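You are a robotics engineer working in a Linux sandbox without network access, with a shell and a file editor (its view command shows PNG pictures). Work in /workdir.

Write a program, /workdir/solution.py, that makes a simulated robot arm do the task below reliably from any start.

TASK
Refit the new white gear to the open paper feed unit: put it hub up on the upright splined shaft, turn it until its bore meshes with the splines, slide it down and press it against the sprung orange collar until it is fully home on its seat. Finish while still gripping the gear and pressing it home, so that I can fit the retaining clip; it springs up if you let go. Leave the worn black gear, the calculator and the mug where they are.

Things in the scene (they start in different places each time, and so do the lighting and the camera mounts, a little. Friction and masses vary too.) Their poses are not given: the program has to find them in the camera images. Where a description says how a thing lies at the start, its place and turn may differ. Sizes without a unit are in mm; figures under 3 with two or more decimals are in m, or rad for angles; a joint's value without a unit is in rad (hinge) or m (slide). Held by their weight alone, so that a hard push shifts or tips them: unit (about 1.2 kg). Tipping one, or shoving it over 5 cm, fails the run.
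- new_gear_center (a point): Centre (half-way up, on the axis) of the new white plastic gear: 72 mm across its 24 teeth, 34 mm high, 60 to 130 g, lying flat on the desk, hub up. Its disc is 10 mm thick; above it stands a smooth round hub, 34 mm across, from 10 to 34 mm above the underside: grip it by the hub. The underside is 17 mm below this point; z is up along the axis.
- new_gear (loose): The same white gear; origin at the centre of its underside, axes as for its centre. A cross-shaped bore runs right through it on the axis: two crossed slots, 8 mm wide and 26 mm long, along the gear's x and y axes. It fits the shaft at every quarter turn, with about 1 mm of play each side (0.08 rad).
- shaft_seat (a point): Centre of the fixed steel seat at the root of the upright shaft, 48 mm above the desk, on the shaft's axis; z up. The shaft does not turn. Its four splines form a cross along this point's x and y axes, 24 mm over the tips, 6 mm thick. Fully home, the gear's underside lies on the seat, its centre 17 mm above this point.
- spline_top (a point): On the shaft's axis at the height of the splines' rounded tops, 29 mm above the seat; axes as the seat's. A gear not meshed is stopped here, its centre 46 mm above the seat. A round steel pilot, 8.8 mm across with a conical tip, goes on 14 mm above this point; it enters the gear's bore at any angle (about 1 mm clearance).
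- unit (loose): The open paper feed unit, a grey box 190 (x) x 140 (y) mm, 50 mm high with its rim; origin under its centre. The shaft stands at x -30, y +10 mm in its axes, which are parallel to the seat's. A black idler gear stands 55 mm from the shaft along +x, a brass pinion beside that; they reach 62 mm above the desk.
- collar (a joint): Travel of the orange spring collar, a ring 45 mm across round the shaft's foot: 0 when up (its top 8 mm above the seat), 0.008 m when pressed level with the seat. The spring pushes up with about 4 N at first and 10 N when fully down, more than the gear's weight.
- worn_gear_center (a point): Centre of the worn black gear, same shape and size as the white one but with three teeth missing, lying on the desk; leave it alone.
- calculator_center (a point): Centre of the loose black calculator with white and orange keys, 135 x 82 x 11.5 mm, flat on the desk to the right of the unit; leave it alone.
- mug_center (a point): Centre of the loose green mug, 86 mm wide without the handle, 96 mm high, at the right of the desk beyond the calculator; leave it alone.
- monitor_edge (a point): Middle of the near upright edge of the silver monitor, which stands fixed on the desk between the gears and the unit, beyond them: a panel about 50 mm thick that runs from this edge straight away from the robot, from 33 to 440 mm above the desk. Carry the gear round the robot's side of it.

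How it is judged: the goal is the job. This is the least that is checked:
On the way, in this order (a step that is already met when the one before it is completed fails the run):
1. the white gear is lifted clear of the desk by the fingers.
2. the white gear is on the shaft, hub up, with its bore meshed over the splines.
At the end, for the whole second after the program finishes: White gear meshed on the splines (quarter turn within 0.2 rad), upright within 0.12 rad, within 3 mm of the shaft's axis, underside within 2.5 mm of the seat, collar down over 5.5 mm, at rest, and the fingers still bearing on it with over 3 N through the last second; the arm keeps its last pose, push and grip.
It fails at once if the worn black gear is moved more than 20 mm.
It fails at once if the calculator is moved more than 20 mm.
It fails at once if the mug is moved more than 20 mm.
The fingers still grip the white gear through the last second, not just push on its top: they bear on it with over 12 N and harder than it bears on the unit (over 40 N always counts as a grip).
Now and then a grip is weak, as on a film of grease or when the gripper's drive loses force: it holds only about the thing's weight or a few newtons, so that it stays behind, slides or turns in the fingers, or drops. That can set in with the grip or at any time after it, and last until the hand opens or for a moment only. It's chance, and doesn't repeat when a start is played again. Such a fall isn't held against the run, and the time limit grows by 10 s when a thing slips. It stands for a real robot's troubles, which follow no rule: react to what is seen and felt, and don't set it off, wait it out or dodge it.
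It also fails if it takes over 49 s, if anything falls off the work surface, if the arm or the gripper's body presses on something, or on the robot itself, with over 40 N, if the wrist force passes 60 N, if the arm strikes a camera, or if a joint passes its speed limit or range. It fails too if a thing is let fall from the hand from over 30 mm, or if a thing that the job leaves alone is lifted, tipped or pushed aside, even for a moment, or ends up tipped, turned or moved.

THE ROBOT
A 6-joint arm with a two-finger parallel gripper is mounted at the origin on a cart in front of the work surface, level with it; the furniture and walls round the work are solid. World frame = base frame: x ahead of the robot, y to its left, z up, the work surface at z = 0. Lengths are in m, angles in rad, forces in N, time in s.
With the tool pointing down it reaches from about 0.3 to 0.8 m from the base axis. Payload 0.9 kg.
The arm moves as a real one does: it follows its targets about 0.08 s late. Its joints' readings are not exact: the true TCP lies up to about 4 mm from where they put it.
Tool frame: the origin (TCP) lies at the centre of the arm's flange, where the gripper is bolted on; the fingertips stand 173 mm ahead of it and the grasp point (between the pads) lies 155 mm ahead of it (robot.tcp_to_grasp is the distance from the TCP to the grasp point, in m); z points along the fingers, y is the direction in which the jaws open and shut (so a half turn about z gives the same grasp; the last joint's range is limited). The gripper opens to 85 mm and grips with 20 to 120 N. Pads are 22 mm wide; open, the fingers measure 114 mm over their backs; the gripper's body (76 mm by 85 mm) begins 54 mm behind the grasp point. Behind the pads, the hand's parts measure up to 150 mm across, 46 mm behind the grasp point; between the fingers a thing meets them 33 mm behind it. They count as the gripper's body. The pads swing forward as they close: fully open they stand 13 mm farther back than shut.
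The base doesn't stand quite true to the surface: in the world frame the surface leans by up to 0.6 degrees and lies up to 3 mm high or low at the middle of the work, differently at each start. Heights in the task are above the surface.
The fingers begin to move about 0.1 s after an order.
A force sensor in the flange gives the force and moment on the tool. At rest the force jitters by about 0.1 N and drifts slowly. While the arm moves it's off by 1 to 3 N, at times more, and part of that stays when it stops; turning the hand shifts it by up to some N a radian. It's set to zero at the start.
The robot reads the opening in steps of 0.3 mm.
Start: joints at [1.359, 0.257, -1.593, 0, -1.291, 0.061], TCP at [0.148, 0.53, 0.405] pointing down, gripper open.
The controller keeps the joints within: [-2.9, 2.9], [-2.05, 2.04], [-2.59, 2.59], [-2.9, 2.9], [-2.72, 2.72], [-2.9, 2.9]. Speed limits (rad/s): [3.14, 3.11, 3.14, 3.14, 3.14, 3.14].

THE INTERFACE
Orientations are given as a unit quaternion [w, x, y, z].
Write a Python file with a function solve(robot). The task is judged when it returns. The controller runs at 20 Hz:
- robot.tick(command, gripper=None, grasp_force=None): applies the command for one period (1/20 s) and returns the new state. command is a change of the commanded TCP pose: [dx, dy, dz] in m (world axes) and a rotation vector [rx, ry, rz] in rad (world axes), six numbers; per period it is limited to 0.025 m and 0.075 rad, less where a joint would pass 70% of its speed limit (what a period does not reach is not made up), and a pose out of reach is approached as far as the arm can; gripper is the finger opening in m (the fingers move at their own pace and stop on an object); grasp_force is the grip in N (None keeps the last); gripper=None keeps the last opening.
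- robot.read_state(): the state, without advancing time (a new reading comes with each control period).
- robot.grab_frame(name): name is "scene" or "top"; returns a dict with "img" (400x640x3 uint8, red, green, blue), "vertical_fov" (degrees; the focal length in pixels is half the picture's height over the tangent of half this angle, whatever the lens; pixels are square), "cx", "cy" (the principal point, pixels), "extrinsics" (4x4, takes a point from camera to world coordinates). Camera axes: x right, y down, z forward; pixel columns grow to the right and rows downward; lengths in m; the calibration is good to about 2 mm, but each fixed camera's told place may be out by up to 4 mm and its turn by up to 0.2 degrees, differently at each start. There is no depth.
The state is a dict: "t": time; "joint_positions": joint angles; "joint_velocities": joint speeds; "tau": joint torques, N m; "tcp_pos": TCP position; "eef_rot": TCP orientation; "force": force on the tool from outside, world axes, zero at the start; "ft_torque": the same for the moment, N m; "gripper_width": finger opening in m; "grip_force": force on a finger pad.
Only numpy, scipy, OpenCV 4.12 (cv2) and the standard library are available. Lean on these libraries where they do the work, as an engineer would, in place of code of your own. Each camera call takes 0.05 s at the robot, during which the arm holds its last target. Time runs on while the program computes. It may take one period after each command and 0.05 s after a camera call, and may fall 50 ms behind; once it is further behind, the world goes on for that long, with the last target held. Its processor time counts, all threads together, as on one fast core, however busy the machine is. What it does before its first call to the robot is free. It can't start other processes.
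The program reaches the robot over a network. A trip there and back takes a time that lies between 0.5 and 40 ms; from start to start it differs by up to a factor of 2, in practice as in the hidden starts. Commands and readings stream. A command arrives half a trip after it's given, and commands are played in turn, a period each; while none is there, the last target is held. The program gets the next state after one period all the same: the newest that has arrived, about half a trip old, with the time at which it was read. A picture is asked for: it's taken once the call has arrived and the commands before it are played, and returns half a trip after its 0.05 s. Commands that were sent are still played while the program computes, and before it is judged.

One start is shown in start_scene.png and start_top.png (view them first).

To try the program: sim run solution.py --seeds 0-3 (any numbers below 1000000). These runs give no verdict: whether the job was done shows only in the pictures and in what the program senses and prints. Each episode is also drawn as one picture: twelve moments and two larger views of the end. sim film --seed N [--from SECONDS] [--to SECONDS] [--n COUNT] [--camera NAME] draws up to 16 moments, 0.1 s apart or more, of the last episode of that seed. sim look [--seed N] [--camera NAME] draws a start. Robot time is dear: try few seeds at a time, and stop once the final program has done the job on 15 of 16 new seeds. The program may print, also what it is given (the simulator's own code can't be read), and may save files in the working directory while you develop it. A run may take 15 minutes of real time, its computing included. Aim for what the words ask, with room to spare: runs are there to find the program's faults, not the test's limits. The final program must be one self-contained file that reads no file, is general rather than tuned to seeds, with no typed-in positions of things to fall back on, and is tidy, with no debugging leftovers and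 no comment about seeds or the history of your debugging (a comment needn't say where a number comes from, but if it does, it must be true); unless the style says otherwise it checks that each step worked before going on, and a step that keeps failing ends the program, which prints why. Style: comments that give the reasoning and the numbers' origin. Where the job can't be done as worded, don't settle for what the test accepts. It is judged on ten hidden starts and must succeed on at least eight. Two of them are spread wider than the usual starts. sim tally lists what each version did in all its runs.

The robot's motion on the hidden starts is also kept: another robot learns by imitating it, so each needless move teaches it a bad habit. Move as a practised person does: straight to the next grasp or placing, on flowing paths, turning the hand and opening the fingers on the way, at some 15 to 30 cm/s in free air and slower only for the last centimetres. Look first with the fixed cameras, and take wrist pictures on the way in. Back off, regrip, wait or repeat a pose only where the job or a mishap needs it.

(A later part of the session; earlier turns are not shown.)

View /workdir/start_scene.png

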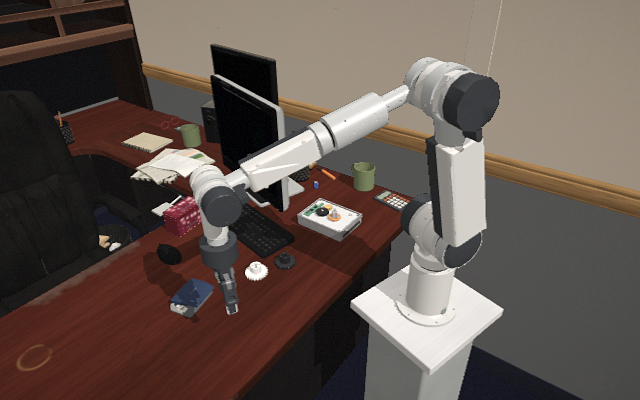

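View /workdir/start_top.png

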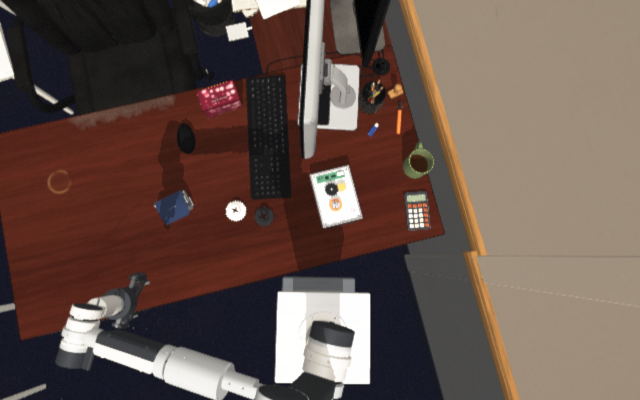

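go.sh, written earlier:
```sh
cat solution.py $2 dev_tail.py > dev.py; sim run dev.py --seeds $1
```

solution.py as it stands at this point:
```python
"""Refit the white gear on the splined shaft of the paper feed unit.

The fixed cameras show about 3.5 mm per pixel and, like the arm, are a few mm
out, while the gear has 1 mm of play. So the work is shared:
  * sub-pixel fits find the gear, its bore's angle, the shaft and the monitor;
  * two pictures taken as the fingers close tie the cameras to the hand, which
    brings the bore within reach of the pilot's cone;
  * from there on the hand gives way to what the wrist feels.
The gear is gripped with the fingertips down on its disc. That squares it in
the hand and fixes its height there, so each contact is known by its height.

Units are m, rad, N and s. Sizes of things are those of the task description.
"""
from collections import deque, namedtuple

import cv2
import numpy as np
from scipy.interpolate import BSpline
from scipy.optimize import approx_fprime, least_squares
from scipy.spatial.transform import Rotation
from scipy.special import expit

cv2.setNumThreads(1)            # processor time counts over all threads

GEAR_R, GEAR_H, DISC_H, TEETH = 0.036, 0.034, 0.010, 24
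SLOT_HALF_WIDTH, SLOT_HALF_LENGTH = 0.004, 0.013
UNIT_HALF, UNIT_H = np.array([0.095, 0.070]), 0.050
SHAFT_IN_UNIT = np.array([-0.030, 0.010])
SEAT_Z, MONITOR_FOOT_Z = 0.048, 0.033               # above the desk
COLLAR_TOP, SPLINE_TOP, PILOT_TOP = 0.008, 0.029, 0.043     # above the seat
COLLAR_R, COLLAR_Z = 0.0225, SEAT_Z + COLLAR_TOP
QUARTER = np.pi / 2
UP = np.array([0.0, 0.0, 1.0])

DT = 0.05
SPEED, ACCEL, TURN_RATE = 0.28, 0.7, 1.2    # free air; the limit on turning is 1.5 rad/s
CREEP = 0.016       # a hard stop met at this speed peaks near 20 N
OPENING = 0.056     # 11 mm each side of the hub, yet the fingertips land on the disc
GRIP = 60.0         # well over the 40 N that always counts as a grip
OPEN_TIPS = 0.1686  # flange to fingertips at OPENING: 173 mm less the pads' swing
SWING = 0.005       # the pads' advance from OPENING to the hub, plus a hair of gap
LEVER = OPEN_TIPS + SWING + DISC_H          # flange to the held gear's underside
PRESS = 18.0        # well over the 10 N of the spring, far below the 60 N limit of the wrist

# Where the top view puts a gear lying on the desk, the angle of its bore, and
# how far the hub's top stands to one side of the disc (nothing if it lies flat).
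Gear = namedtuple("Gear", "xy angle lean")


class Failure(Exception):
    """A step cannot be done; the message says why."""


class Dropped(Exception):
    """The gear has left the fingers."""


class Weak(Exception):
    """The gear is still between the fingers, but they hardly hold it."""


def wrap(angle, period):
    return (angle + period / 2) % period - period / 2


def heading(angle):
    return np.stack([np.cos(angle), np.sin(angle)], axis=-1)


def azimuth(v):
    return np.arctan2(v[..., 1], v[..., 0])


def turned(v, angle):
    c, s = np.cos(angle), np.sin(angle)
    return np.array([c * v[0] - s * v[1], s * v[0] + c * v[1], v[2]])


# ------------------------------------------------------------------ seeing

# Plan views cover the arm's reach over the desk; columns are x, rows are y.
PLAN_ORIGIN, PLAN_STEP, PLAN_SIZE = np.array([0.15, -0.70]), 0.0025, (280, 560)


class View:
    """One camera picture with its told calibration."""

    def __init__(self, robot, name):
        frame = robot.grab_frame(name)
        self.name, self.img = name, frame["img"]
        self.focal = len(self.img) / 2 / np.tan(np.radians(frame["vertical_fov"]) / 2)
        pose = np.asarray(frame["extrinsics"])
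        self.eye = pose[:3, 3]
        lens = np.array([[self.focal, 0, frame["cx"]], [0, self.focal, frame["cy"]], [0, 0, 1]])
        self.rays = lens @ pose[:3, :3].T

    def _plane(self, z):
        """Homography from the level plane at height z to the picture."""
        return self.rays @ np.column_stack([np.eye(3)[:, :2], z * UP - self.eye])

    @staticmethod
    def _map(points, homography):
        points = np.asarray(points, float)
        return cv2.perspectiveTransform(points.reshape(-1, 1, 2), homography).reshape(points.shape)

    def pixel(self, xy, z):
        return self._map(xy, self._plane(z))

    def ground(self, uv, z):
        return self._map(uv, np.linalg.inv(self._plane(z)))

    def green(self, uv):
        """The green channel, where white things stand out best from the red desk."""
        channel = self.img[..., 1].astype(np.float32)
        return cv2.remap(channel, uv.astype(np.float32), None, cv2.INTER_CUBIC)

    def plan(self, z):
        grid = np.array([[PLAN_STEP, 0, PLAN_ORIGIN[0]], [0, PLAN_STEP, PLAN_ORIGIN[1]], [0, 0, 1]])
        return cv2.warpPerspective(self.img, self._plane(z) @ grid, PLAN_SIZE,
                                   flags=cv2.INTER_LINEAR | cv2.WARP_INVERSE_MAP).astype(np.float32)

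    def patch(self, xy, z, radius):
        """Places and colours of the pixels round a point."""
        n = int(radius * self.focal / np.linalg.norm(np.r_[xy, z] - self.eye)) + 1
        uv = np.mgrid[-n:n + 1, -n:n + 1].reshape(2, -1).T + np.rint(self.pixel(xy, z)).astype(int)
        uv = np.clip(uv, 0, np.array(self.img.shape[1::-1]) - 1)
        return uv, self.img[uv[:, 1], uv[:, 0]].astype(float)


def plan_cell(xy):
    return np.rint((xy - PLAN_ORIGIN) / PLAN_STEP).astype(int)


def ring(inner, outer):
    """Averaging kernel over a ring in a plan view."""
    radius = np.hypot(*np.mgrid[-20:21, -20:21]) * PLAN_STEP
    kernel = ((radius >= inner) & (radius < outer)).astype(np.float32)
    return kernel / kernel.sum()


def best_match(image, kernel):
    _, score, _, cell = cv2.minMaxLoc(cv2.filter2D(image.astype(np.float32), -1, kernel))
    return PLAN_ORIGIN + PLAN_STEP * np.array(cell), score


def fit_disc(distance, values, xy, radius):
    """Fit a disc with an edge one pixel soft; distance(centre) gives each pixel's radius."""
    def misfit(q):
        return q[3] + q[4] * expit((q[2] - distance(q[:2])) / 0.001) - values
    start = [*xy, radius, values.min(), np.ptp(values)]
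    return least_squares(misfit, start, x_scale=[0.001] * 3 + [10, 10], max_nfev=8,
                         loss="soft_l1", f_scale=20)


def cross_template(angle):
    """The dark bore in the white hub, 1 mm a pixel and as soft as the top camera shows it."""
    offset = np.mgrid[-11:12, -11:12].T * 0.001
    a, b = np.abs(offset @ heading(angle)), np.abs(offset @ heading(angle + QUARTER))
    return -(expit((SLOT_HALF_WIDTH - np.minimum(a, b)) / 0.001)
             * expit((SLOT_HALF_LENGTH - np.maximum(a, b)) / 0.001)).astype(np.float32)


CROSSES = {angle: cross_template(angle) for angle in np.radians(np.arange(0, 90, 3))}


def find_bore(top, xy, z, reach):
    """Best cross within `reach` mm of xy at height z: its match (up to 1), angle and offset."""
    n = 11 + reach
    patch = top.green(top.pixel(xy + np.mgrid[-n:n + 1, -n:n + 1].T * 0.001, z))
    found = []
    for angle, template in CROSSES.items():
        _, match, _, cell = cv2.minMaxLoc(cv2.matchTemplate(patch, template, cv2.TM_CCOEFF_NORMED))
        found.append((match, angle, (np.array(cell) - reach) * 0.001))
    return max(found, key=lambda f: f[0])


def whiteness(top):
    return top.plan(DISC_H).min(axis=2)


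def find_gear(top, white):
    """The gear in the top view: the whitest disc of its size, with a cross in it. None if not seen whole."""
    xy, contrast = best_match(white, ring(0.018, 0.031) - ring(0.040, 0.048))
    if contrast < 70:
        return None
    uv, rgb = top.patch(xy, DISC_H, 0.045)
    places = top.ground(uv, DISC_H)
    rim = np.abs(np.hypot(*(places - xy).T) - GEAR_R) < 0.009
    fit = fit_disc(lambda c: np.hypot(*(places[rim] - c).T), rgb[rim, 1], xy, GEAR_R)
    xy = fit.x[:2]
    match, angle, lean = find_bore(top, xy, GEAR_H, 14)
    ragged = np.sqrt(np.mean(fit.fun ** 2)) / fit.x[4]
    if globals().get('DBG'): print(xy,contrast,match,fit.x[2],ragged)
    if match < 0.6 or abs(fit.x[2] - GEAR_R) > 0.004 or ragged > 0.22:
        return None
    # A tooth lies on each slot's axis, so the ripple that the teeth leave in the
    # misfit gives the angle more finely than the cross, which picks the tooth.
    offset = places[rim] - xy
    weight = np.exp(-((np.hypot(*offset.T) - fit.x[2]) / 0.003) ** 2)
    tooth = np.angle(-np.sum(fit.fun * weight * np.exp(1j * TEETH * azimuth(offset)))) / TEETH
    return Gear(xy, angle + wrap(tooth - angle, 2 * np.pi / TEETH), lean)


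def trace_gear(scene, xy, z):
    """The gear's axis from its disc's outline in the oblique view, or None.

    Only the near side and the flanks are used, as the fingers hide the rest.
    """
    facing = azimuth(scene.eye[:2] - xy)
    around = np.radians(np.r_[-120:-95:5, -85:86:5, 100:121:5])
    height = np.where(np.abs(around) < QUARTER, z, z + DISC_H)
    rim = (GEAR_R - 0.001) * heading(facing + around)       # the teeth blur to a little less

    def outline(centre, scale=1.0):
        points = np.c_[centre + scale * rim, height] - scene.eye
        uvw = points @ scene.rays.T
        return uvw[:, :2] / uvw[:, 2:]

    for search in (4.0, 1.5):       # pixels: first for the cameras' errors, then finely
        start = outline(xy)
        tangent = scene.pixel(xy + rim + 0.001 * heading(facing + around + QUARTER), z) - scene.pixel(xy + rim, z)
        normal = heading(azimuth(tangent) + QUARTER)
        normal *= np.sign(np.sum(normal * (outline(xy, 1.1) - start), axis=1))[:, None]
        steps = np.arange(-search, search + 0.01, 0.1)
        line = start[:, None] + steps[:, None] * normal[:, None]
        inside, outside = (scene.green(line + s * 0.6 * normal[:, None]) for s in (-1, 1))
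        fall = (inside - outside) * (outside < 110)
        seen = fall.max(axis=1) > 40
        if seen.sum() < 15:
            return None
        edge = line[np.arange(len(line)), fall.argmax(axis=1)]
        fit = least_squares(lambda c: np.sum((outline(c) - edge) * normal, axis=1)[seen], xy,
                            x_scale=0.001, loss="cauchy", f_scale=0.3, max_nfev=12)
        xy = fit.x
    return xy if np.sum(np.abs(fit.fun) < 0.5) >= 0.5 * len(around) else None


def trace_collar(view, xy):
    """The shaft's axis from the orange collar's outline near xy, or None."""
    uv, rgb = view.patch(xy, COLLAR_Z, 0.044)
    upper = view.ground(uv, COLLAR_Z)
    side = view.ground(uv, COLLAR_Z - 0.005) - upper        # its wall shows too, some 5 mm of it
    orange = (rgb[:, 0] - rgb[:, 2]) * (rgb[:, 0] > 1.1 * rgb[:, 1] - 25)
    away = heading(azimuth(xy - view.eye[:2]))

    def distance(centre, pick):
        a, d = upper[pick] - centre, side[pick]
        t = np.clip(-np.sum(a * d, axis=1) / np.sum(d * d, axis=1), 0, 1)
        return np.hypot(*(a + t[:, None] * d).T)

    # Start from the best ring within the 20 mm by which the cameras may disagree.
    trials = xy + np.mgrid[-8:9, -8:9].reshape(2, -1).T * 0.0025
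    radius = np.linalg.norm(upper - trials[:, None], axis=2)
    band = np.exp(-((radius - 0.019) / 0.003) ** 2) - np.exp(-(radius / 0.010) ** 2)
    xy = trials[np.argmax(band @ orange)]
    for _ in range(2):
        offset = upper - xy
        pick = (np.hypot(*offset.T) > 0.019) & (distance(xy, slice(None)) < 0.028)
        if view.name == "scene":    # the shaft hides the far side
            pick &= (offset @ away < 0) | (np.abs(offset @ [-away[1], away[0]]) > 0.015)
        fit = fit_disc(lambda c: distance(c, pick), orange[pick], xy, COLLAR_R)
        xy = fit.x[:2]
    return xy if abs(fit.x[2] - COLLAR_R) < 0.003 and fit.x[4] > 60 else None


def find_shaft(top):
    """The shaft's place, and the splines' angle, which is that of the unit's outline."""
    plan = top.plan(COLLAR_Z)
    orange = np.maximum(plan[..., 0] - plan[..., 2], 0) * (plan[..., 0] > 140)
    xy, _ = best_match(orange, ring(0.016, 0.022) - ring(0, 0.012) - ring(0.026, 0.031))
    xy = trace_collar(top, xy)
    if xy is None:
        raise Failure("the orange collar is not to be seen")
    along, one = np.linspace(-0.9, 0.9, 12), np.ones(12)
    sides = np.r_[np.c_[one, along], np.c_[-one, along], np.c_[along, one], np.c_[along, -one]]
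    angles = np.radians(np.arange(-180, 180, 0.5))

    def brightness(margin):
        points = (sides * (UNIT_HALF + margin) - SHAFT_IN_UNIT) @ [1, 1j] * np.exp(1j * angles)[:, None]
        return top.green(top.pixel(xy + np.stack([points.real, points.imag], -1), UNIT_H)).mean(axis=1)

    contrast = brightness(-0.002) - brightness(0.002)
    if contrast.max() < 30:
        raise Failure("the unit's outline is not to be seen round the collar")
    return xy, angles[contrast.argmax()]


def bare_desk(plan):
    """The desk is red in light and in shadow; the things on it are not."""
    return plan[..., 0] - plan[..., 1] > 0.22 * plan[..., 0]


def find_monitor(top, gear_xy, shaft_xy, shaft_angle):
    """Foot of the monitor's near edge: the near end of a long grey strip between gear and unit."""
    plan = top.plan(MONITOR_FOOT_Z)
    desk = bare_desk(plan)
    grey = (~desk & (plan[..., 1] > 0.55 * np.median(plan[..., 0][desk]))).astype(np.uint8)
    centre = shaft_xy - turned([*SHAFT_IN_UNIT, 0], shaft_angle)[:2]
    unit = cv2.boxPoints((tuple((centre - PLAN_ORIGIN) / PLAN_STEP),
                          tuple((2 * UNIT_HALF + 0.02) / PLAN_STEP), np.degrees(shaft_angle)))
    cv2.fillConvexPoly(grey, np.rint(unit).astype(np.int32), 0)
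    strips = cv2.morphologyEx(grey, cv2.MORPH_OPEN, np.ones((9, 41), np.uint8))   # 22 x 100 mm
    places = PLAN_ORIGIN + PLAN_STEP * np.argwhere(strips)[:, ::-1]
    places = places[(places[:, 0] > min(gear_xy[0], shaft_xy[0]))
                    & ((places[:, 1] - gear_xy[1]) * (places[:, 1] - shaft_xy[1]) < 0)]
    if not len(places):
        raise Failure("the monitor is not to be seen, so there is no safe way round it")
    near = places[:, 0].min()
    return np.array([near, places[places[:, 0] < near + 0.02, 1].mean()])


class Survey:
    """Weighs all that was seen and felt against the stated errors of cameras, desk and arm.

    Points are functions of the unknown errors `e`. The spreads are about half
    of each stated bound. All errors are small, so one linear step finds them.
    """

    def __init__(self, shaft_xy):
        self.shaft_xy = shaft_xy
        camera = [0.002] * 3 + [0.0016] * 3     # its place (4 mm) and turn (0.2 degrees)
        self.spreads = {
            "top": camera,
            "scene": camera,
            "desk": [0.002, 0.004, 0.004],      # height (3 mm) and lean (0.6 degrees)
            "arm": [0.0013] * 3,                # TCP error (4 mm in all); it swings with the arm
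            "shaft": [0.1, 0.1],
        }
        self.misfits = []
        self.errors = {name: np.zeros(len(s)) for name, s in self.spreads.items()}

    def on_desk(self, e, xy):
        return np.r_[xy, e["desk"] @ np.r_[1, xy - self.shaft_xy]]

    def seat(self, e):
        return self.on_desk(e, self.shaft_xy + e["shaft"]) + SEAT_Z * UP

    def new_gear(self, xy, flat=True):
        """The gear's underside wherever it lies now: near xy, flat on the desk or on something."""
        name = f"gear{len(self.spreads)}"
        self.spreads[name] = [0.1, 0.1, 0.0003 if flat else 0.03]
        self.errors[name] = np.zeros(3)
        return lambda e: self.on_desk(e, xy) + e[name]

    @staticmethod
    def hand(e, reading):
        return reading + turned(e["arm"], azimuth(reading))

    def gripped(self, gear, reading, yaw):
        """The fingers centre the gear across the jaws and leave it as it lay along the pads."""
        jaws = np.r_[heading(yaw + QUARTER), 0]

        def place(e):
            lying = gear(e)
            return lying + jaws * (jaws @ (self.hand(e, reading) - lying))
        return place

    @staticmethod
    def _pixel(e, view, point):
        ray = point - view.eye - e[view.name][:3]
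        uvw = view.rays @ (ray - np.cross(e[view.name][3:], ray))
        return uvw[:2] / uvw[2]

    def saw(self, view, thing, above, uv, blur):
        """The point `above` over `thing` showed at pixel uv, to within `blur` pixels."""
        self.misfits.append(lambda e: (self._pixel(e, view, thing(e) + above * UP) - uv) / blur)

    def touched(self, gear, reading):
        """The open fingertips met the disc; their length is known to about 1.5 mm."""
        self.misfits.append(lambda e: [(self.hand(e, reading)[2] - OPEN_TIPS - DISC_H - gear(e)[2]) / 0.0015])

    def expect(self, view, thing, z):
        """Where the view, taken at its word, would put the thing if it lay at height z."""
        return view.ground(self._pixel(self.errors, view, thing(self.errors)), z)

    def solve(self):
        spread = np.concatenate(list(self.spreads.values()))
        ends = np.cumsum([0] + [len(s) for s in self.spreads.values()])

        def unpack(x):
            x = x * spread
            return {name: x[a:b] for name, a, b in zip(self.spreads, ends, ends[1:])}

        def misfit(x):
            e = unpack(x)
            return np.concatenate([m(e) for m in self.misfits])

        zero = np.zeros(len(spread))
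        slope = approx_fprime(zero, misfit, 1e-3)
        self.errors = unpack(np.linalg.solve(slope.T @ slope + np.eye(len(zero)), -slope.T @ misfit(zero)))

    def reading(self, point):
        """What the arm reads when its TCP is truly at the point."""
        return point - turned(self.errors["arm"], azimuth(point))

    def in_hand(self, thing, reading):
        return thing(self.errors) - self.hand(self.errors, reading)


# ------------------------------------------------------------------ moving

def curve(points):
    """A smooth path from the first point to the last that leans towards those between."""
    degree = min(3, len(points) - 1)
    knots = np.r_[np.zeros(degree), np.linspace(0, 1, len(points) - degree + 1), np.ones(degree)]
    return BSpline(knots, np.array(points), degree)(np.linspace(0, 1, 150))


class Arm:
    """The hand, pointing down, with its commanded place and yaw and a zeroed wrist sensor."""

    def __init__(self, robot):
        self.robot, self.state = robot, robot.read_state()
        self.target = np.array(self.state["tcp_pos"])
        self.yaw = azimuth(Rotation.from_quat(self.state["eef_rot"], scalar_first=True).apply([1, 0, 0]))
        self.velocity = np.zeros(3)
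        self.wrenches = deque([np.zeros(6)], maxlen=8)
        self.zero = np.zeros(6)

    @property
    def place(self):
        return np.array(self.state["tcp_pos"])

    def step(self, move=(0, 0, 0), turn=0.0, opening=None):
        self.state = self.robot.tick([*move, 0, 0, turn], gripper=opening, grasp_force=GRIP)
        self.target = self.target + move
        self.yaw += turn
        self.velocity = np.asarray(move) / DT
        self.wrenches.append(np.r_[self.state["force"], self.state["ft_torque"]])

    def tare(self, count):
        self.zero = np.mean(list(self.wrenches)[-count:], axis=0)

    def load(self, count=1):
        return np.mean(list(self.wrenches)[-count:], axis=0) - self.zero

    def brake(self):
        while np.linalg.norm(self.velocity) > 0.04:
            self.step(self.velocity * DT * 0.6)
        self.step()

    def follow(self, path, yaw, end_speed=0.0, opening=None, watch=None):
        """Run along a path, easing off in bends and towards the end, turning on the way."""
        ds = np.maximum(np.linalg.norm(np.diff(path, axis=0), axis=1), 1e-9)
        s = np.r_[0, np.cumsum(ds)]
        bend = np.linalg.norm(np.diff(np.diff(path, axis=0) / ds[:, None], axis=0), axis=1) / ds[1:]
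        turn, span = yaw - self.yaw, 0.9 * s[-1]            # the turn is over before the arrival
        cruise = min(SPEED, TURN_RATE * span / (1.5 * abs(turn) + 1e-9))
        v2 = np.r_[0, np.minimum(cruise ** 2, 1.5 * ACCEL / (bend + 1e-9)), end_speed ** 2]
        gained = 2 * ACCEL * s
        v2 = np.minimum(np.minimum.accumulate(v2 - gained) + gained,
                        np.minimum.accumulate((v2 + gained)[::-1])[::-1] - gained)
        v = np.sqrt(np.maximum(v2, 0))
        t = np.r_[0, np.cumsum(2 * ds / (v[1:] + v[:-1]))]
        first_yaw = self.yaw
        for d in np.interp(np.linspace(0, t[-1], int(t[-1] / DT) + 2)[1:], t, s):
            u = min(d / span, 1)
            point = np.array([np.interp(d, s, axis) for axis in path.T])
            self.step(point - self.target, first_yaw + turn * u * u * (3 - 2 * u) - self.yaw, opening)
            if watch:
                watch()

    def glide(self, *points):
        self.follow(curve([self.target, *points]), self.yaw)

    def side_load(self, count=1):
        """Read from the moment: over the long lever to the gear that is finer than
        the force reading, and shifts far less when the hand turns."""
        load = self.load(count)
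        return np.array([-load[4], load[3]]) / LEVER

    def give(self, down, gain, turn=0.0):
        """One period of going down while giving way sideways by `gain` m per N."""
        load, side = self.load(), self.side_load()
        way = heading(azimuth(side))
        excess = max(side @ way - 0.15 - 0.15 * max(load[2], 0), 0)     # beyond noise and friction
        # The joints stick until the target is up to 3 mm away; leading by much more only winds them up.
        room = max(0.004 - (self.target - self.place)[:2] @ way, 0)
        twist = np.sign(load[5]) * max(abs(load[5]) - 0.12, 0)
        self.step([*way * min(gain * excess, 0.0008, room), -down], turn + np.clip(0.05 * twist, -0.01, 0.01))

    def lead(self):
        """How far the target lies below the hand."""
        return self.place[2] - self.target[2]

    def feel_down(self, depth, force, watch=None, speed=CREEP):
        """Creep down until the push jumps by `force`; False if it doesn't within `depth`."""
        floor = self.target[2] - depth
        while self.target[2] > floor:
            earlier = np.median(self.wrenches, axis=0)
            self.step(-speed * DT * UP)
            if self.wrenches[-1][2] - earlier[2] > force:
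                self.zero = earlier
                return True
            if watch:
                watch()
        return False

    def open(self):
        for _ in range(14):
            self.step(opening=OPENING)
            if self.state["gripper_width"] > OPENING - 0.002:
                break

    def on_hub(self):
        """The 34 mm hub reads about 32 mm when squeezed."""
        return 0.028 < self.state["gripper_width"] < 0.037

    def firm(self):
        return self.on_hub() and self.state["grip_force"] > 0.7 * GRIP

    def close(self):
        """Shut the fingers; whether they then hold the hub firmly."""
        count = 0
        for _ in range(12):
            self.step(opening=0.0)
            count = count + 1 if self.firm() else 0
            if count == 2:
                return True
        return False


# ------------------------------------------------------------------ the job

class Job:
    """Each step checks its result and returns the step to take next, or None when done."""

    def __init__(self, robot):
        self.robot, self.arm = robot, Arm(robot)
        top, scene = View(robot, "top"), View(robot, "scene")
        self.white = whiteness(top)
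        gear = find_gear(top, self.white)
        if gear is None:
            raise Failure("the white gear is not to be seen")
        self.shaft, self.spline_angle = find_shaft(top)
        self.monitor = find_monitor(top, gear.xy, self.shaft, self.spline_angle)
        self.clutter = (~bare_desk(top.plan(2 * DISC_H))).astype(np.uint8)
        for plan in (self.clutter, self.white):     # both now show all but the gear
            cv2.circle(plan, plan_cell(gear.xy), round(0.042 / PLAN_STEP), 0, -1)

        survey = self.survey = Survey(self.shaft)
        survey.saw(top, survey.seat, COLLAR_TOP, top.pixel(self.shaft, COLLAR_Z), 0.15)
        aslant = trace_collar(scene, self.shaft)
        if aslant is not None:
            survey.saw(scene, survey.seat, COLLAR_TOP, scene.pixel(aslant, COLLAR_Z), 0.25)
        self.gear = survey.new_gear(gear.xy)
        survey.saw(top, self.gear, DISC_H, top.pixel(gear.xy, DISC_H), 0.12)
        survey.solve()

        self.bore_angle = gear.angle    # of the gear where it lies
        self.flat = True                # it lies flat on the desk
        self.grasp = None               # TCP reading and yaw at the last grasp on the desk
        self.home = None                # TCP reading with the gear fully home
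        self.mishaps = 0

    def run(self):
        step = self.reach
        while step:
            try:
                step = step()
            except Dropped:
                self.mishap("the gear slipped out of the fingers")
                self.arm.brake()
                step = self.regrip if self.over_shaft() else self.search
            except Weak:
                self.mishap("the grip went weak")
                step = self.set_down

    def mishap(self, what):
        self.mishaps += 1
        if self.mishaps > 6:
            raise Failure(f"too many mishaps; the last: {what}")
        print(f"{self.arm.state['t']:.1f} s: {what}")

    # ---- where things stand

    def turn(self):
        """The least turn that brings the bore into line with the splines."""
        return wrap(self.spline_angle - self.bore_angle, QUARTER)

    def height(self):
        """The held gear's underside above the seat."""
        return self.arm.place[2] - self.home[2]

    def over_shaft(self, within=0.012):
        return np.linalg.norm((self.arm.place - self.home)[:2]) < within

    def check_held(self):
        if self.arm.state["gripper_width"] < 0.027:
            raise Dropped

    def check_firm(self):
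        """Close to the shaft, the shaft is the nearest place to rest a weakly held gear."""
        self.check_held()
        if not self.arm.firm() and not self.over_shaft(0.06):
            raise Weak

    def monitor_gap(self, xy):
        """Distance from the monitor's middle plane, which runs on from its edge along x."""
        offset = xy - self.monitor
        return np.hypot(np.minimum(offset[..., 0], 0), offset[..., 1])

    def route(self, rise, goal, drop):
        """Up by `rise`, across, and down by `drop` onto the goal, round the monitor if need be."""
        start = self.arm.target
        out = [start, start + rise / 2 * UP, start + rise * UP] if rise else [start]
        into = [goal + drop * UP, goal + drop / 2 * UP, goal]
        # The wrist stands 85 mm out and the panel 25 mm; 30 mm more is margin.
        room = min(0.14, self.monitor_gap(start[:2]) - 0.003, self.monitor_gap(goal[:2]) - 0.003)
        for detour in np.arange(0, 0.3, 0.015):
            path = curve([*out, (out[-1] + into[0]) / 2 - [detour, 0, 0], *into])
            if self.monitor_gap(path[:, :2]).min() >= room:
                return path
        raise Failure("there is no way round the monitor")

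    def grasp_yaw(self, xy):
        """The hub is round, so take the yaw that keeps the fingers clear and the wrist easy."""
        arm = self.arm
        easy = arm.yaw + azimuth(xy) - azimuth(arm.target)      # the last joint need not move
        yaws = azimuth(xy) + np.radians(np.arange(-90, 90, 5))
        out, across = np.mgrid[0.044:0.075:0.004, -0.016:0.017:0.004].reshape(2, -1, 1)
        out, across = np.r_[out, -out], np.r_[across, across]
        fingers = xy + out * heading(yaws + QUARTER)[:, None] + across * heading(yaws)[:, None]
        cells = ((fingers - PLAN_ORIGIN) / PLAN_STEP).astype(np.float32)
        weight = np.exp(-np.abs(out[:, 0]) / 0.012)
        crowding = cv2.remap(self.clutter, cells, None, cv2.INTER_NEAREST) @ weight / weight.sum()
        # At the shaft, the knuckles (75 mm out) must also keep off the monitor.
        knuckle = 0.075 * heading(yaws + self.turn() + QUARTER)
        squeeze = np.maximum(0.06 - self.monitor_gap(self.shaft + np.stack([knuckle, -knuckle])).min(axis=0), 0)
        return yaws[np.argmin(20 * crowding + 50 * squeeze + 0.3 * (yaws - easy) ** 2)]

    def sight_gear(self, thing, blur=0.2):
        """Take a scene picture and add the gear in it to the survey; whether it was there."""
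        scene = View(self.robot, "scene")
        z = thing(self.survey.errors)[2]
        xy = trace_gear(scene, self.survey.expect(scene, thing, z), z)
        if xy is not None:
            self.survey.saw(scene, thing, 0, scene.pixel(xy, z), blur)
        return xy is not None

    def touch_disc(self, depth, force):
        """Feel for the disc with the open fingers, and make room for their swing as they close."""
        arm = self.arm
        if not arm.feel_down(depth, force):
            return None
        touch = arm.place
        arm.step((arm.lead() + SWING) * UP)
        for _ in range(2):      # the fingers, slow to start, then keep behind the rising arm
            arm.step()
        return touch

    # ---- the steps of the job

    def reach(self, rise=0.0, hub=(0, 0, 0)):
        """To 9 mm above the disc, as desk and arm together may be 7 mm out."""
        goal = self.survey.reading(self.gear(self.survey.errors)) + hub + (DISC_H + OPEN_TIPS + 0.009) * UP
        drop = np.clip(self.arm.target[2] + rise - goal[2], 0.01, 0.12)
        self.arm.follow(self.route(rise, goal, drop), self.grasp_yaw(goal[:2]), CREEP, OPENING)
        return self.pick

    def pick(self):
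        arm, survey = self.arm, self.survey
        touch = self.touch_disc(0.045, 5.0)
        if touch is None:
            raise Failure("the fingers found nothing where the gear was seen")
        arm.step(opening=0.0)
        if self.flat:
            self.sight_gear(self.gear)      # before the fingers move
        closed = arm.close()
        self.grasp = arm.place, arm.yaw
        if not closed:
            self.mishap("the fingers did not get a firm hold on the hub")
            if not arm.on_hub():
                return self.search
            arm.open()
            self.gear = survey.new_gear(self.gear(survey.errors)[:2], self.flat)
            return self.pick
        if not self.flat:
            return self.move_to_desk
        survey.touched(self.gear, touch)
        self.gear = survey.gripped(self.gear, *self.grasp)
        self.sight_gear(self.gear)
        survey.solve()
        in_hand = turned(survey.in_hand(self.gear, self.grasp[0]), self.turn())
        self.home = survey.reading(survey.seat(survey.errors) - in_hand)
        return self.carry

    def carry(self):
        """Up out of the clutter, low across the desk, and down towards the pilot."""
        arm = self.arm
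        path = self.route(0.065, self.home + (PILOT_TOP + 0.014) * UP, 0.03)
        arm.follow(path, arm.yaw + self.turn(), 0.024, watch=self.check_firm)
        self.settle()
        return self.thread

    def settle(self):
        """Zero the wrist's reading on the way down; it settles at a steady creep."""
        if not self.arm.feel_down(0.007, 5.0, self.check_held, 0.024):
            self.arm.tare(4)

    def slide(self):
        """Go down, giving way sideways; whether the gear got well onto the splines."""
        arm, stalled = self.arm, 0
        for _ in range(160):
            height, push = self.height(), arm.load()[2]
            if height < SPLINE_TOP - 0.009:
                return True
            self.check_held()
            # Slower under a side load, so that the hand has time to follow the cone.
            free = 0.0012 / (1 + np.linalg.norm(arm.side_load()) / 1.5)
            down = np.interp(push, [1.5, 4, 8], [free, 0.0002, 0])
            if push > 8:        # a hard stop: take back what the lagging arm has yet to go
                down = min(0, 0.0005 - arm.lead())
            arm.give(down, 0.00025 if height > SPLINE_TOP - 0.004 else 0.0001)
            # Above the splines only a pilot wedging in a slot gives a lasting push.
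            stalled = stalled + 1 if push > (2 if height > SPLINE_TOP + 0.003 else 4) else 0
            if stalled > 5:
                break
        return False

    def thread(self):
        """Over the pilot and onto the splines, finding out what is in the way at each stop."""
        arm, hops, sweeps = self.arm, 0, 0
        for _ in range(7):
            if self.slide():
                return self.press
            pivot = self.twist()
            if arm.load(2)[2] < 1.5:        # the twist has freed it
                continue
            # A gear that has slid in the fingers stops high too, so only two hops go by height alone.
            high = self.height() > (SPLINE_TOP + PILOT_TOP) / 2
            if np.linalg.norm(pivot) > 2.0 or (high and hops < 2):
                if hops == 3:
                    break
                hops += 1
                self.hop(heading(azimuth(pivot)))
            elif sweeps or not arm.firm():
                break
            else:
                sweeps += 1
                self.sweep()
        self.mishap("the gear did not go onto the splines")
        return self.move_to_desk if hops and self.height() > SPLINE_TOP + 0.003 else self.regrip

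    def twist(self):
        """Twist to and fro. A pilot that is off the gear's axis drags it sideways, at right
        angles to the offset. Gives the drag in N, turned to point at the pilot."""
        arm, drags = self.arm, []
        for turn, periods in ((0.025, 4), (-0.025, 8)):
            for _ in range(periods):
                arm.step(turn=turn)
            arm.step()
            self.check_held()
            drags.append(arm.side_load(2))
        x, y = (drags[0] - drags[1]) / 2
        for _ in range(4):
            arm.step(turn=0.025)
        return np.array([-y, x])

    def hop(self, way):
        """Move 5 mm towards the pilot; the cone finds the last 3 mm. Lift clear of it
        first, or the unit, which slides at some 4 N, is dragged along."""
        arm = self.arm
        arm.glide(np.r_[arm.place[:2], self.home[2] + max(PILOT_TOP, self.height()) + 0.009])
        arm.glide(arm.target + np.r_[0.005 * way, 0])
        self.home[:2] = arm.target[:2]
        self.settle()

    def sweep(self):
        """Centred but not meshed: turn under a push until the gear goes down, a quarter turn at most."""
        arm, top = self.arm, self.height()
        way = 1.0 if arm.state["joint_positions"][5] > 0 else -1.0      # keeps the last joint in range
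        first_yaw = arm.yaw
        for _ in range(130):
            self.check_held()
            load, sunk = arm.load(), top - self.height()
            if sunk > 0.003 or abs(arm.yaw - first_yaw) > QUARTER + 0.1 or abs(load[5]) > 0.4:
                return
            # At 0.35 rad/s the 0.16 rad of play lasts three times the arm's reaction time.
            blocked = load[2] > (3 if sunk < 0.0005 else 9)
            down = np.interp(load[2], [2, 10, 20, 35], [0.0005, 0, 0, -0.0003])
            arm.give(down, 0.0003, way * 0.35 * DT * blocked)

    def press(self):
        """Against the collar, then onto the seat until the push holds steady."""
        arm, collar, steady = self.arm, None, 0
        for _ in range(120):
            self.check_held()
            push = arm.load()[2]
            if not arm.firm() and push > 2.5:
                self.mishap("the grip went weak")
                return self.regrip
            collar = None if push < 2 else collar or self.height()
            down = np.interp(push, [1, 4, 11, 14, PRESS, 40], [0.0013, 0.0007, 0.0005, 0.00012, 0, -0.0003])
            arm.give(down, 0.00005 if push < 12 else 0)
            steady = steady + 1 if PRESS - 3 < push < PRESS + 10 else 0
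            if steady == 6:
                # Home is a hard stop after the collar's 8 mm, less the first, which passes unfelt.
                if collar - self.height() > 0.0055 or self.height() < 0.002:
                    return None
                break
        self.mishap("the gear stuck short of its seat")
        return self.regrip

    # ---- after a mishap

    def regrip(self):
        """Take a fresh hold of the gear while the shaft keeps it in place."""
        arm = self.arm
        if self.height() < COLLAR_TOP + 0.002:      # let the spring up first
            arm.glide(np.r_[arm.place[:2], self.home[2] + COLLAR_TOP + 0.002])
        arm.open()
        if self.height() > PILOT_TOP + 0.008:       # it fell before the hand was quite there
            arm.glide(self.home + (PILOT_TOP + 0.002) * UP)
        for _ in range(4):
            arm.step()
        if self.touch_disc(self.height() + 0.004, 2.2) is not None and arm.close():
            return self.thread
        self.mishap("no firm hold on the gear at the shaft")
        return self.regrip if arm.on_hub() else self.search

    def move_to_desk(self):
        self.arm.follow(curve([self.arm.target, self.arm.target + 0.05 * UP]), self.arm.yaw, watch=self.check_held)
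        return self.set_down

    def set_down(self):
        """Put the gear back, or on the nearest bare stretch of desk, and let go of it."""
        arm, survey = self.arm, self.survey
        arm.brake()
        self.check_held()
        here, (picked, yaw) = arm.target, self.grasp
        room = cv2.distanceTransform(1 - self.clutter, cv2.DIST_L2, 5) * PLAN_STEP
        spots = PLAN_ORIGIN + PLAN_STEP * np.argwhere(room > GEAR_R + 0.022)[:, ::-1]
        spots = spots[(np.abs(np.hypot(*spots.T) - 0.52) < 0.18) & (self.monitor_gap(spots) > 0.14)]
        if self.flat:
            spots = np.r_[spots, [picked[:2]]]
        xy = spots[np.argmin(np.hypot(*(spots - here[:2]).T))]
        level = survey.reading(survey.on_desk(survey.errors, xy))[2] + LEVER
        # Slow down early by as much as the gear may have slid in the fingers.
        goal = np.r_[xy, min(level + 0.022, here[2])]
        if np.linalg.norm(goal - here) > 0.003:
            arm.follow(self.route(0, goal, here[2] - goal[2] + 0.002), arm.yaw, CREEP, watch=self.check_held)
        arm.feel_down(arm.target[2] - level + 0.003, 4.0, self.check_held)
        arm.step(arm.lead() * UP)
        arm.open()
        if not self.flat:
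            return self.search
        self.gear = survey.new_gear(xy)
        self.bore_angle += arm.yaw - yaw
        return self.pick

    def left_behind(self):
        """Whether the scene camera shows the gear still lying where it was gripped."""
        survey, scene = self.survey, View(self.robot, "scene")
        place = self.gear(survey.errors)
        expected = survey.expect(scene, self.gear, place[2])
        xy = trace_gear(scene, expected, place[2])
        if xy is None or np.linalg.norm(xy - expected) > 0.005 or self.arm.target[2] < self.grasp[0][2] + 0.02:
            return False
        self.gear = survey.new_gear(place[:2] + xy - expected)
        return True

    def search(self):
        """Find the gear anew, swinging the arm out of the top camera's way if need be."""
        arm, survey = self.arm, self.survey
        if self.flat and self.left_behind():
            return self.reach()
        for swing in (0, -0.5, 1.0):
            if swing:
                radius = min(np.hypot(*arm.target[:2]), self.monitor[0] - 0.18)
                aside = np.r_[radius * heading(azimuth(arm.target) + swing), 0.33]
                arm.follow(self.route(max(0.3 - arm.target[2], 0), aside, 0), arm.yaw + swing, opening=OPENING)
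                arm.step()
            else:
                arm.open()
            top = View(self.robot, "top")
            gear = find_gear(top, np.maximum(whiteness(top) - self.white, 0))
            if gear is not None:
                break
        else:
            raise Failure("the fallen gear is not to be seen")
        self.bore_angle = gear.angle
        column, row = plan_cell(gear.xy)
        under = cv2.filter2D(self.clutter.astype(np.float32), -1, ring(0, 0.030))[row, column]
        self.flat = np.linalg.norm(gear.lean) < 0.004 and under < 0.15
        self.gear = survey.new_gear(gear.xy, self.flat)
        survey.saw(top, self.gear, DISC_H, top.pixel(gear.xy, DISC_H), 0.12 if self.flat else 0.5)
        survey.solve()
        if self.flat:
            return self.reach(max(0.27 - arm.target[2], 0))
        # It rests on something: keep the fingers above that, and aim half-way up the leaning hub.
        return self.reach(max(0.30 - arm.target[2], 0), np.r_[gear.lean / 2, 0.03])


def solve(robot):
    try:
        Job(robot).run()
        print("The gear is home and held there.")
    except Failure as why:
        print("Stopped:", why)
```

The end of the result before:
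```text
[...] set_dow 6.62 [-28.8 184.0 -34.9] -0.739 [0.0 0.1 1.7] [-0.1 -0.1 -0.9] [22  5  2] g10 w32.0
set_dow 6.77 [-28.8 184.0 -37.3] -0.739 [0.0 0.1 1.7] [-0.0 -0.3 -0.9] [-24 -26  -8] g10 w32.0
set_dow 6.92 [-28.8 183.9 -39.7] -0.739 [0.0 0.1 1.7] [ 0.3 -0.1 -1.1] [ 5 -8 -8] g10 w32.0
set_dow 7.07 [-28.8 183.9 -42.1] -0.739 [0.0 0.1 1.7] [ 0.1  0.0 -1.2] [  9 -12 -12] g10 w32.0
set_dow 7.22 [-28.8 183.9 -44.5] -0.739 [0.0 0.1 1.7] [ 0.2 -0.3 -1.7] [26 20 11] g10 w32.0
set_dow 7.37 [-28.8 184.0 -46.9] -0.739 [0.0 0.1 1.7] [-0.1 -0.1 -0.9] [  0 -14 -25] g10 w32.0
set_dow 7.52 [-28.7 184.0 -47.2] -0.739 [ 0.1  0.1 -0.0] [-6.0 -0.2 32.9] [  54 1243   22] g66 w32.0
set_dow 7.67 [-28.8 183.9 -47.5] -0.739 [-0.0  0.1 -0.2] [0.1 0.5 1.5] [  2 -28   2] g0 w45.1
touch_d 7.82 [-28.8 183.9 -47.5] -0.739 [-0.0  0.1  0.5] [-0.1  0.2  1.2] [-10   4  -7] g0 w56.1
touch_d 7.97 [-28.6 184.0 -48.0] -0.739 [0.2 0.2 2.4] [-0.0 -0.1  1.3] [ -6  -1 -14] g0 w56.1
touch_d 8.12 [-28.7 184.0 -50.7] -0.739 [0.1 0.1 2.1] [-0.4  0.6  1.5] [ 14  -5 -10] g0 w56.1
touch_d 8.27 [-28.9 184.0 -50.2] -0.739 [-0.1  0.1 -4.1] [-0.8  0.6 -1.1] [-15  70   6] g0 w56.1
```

```bash
cd /workdir; python3 - <<'E'
s=open('solution.py').read()
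def rep(a,b):
    global s
    assert s.count(a)==1,(a,s.count(a)); s=s.replace(a,b)
rep("    if globals().get('DBG'): print(xy,contrast,match,fit.x[2],ragged)\n","")
rep("""            if arm.load(2)[2] < 1.5:        # the twist has freed it
                continue
""","""            dragged = np.linalg.norm(pivot) > 2.0       # friction on the splines' tops gives half that
            if not dragged and arm.load(2)[2] < 1.5:    # the twist has freed it
                continue
""")
rep("if np.linalg.norm(pivot) > 2.0 or (high and hops < 2):","if dragged or (high and hops < 2):")
rep("""        arm.glide(np.r_[arm.place[:2], self.home[2] + max(PILOT_TOP, self.height()) + 0.009])
        arm.glide(arm.target + np.r_[0.005 * way, 0])
""","""        clear = self.home[2] + max(PILOT_TOP, self.height()) + 0.006
        while arm.target[2] < clear:
            arm.step(0.002 * UP)
        arm.glide(arm.target + np.r_[0.005 * way, 0.003])
""")
rep("""        path = self.route(0.065, self.home""","""        beside_unit = self.over_shaft(0.22)         # after a fall: its wall is 50 mm high
        path = self.route(0.11 if beside_unit else 0.065, self.home""")
rep("""        if self.flat and self.left_behind():""","""        arm.open()
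        if self.flat and self.left_behind():""")
rep("""            else:
                arm.open()
            top =""","""            top =""")
open('solution.py','w').write(s)
E
sh go.sh 12-23 | grep -v 'printed:\|drawn'
```

```text
seed 12: ran (11.33 s, 0.07 s of it while the program computed)
  peaks (forces smoothed over 0.04 s; joint_speed as a share of its limit): {'wrist_N': 26.1, 'joint_speed': 0.18}
    The gear is home and held there.
    log 23781 reach@0.2 touch_disc@2.5 pick@3.5 carry@3.9 slide@6.1 press@7.7 @9.1
    end t 10.0 off [ 0.7  -0.47  0.71] F [-5.72 -0.34 26.13] M [-101.09 1073.59  -22.91] grip 65 w 32.6 sightings 6
seed 13: ran (12.12 s, 0.06 s of it while the program computed)
  peaks (forces smoothed over 0.04 s; joint_speed as a share of its limit): {'wrist_N': 21.88, 'joint_speed': 0.25}
    The gear is home and held there.
    log 57843 reach@0.2 touch_disc@2.7 pick@3.7 carry@4.1 slide@7.0 press@8.4 @9.9
    end t 10.8 off [-0.14  0.15 -0.58] F [-3.65  3.15 22.19] M [709.31 867.35 -12.63] grip 63 w 31.7 sightings 6
seed 14: ran (11.83 s, 0.07 s of it while the program computed)
  peaks (forces smoothed over 0.04 s; joint_speed as a share of its limit): {'wrist_N': 25.06, 'joint_speed': 0.4}
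    The gear is home and held there.
    log 67477 reach@0.2 touch_disc@2.1 pick@3.2 carry@3.6 slide@6.1 press@8.2 @9.6
    end t 10.5 off [-3.65  2.64  0.69] F [-5.02  2.54 25.56] M [ 373.81 1052.2   -20.09] grip 62 w 32.0 sightings 6
seed 15: stopped at 59.00 s: out of time (59.0 s, 0.07 s of it while the program computed)
  peaks (forces smoothed over 0.04 s; joint_speed as a share of its limit): {'wrist_N': 26.26, 'joint_speed': 0.29}
    5.2 s: the grip went weak
    9.7 s: the grip went weak
    26.1 s: the gear did not go onto the splines
    41.8 s: the gear did not go onto the splines
    53.5 s: the gear did not go onto the splines
    log 14134 reach@0.2 touch_disc@2.5 pick@3.5 carry@3.9 set_down@5.3 touch_disc@8.6 pick@9.2 carry@9.6 set_down@9.8 touch_disc@11.1 pick@11.8 carry@12.2 slide@13.9 twist@15.3 hop@16.2 slide@17.3 twist@19.3 sweep@20.2 slide@25.0 twist@25.3 regrip@26.2 touch_disc@26.7 regrip@27.3 slide@27.6 twist@29.0 hop@29.9 slide@31.0 twist@31.6 hop@32.5 slide@33.2 twist@35.0 sweep@35.9 slide@40.7 twist@41.0 regrip@41.9 touch_disc@42.4 regrip@43.0 slide@43.4 twist@44.4 hop@45.3 slide@46.4 twist@47.0 hop@47.9 slide@48.6 twist@50.1 hop@51.0 slide@52.1 twist@52.7 move_to_desk@53.6 set_down@54.1 touch_disc@57.4 pick@57.9 carry@58.3
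    end t 59.0 off [-92.82  62.16  59.31] F [-2.26 -0.06 -2.82] M [ 33.79 103.94  19.9 ] grip 59 w 30.8 sightings 15
    weak (5.22, 'carry') (9.72, 'carry')
seed 16: ran (11.43 s, 0.07 s of it while the program computed)
  peaks (forces smoothed over 0.04 s; joint_speed as a share of its limit): {'wrist_N': 25.05, 'joint_speed': 0.18}
    The gear is home and held there.
    log 51266 reach@0.2 touch_disc@2.5 pick@3.4 carry@3.8 slide@6.2 press@7.8 @9.2
    end t 10.1 off [-0.12  1.75  2.02] F [-4.49  2.3  25.6 ] M [ 412.29 1011.92    0.09] grip 65 w 31.7 sightings 6
seed 17: ran (13.14 s, 0.07 s of it while the program computed)
  peaks (forces smoothed over 0.04 s; joint_speed as a share of its limit): {'wrist_N': 21.32, 'joint_speed': 0.19}
    3.3 s: the grip went weak
    The gear is home and held there.
    log 93471 reach@0.2 touch_disc@2.1 pick@2.9 carry@3.3 set_down@3.4 touch_disc@4.3 pick@4.9 carry@5.3 slide@7.9 press@9.4 @10.9
    end t 11.8 off [-0.01 -0.07 -2.15] F [-3.42  3.09 20.65] M [804.37 832.52 -22.42] grip 63 w 31.4 sightings 9
    weak (3.33, 'carry') (3.33, 'carry')
seed 18: ran (10.97 s, 0.06 s of it while the program computed)
  peaks (forces smoothed over 0.04 s; joint_speed as a share of its limit): {'wrist_N': 21.67, 'joint_speed': 0.4}
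    The gear is home and held there.
    log 00466 reach@0.2 touch_disc@2.4 pick@3.3 carry@3.7 slide@5.8 press@7.3 @8.7
    end t 9.7 off [-0.53  0.14  0.16] F [-4.98  3.25 21.38] M [496.46 944.51  30.93] grip 62 w 31.7 sightings 6
seed 19: ran (11.07 s, 0.06 s of it while the program computed)
  peaks (forces smoothed over 0.04 s; joint_speed as a share of its limit): {'wrist_N': 22.91, 'joint_speed': 0.2}
    The gear is home and held there.
    log 96790 reach@0.2 touch_disc@2.3 pick@3.2 carry@3.6 slide@5.8 press@7.4 @8.8
    end t 9.8 off [-0.09 -0.53 -1.38] F [-4.31  2.55 20.53] M [494.33 891.23 -10.75] grip 61 w 32.3 sightings 6
seed 20: ran (11.22 s, 0.07 s of it while the program computed)
  peaks (forces smoothed over 0.04 s; joint_speed as a share of its limit): {'wrist_N': 25.54, 'joint_speed': 0.43}
    The gear is home and held there.
    log 54351 reach@0.2 touch_disc@2.7 pick@3.7 carry@4.1 slide@6.0 press@7.6 @9.0
    end t 9.9 off [-1.46 -0.1   0.99] F [-4.8   1.19 23.69] M [ 265.96 1072.      1.11] grip 64 w 31.7 sightings 6
seed 21: ran (11.02 s, 0.07 s of it while the program computed)
  peaks (forces smoothed over 0.04 s; joint_speed as a share of its limit): {'wrist_N': 23.88, 'joint_speed': 0.19}
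    The gear is home and held there.
    log 19645 reach@0.2 touch_disc@1.9 pick@2.9 carry@3.3 slide@5.9 press@7.4 @8.8
    end t 9.7 off [ 0.69 -0.53  0.75] F [-5.52  0.77 24.04] M [  49.   1090.22  -25.97] grip 62 w 31.7 sightings 6
seed 22: ran (11.31 s, 0.1 s of it while the program computed)
  peaks (forces smoothed over 0.04 s; joint_speed as a share of its limit): {'wrist_N': 25.43, 'joint_speed': 0.38}
    The gear is home and held there.
    log 65880 reach@0.3 touch_disc@2.5 pick@3.5 carry@3.9 slide@6.2 press@7.6 @9.1
    end t 10.0 off [-0.08  0.09 -0.55] F [-3.78  0.55 19.65] M [279.81 984.06  25.28] grip 62 w 31.7 sightings 6
seed 23: ran (14.75 s, 0.09 s of it while the program computed)
  peaks (forces smoothed over 0.04 s; joint_speed as a share of its limit): {'wrist_N': 20.73, 'joint_speed': 0.26}
    9.6 s: the grip went weak
    The gear is home and held there.
    log 31679 reach@0.2 touch_disc@2.5 pick@3.4 carry@3.9 slide@6.8 press@8.4 regrip@9.6 touch_disc@10.3 regrip@11.0 press@11.3 @12.5
    end t 13.4 off [-0.16  2.74  1.95] F [-3.83  1.32 20.7 ] M [ 317.5  1046.16   -3.01] grip 64 w 31.4 sightings 6
    weak (9.55, 'press') (9.55, 'press')
12 run
```

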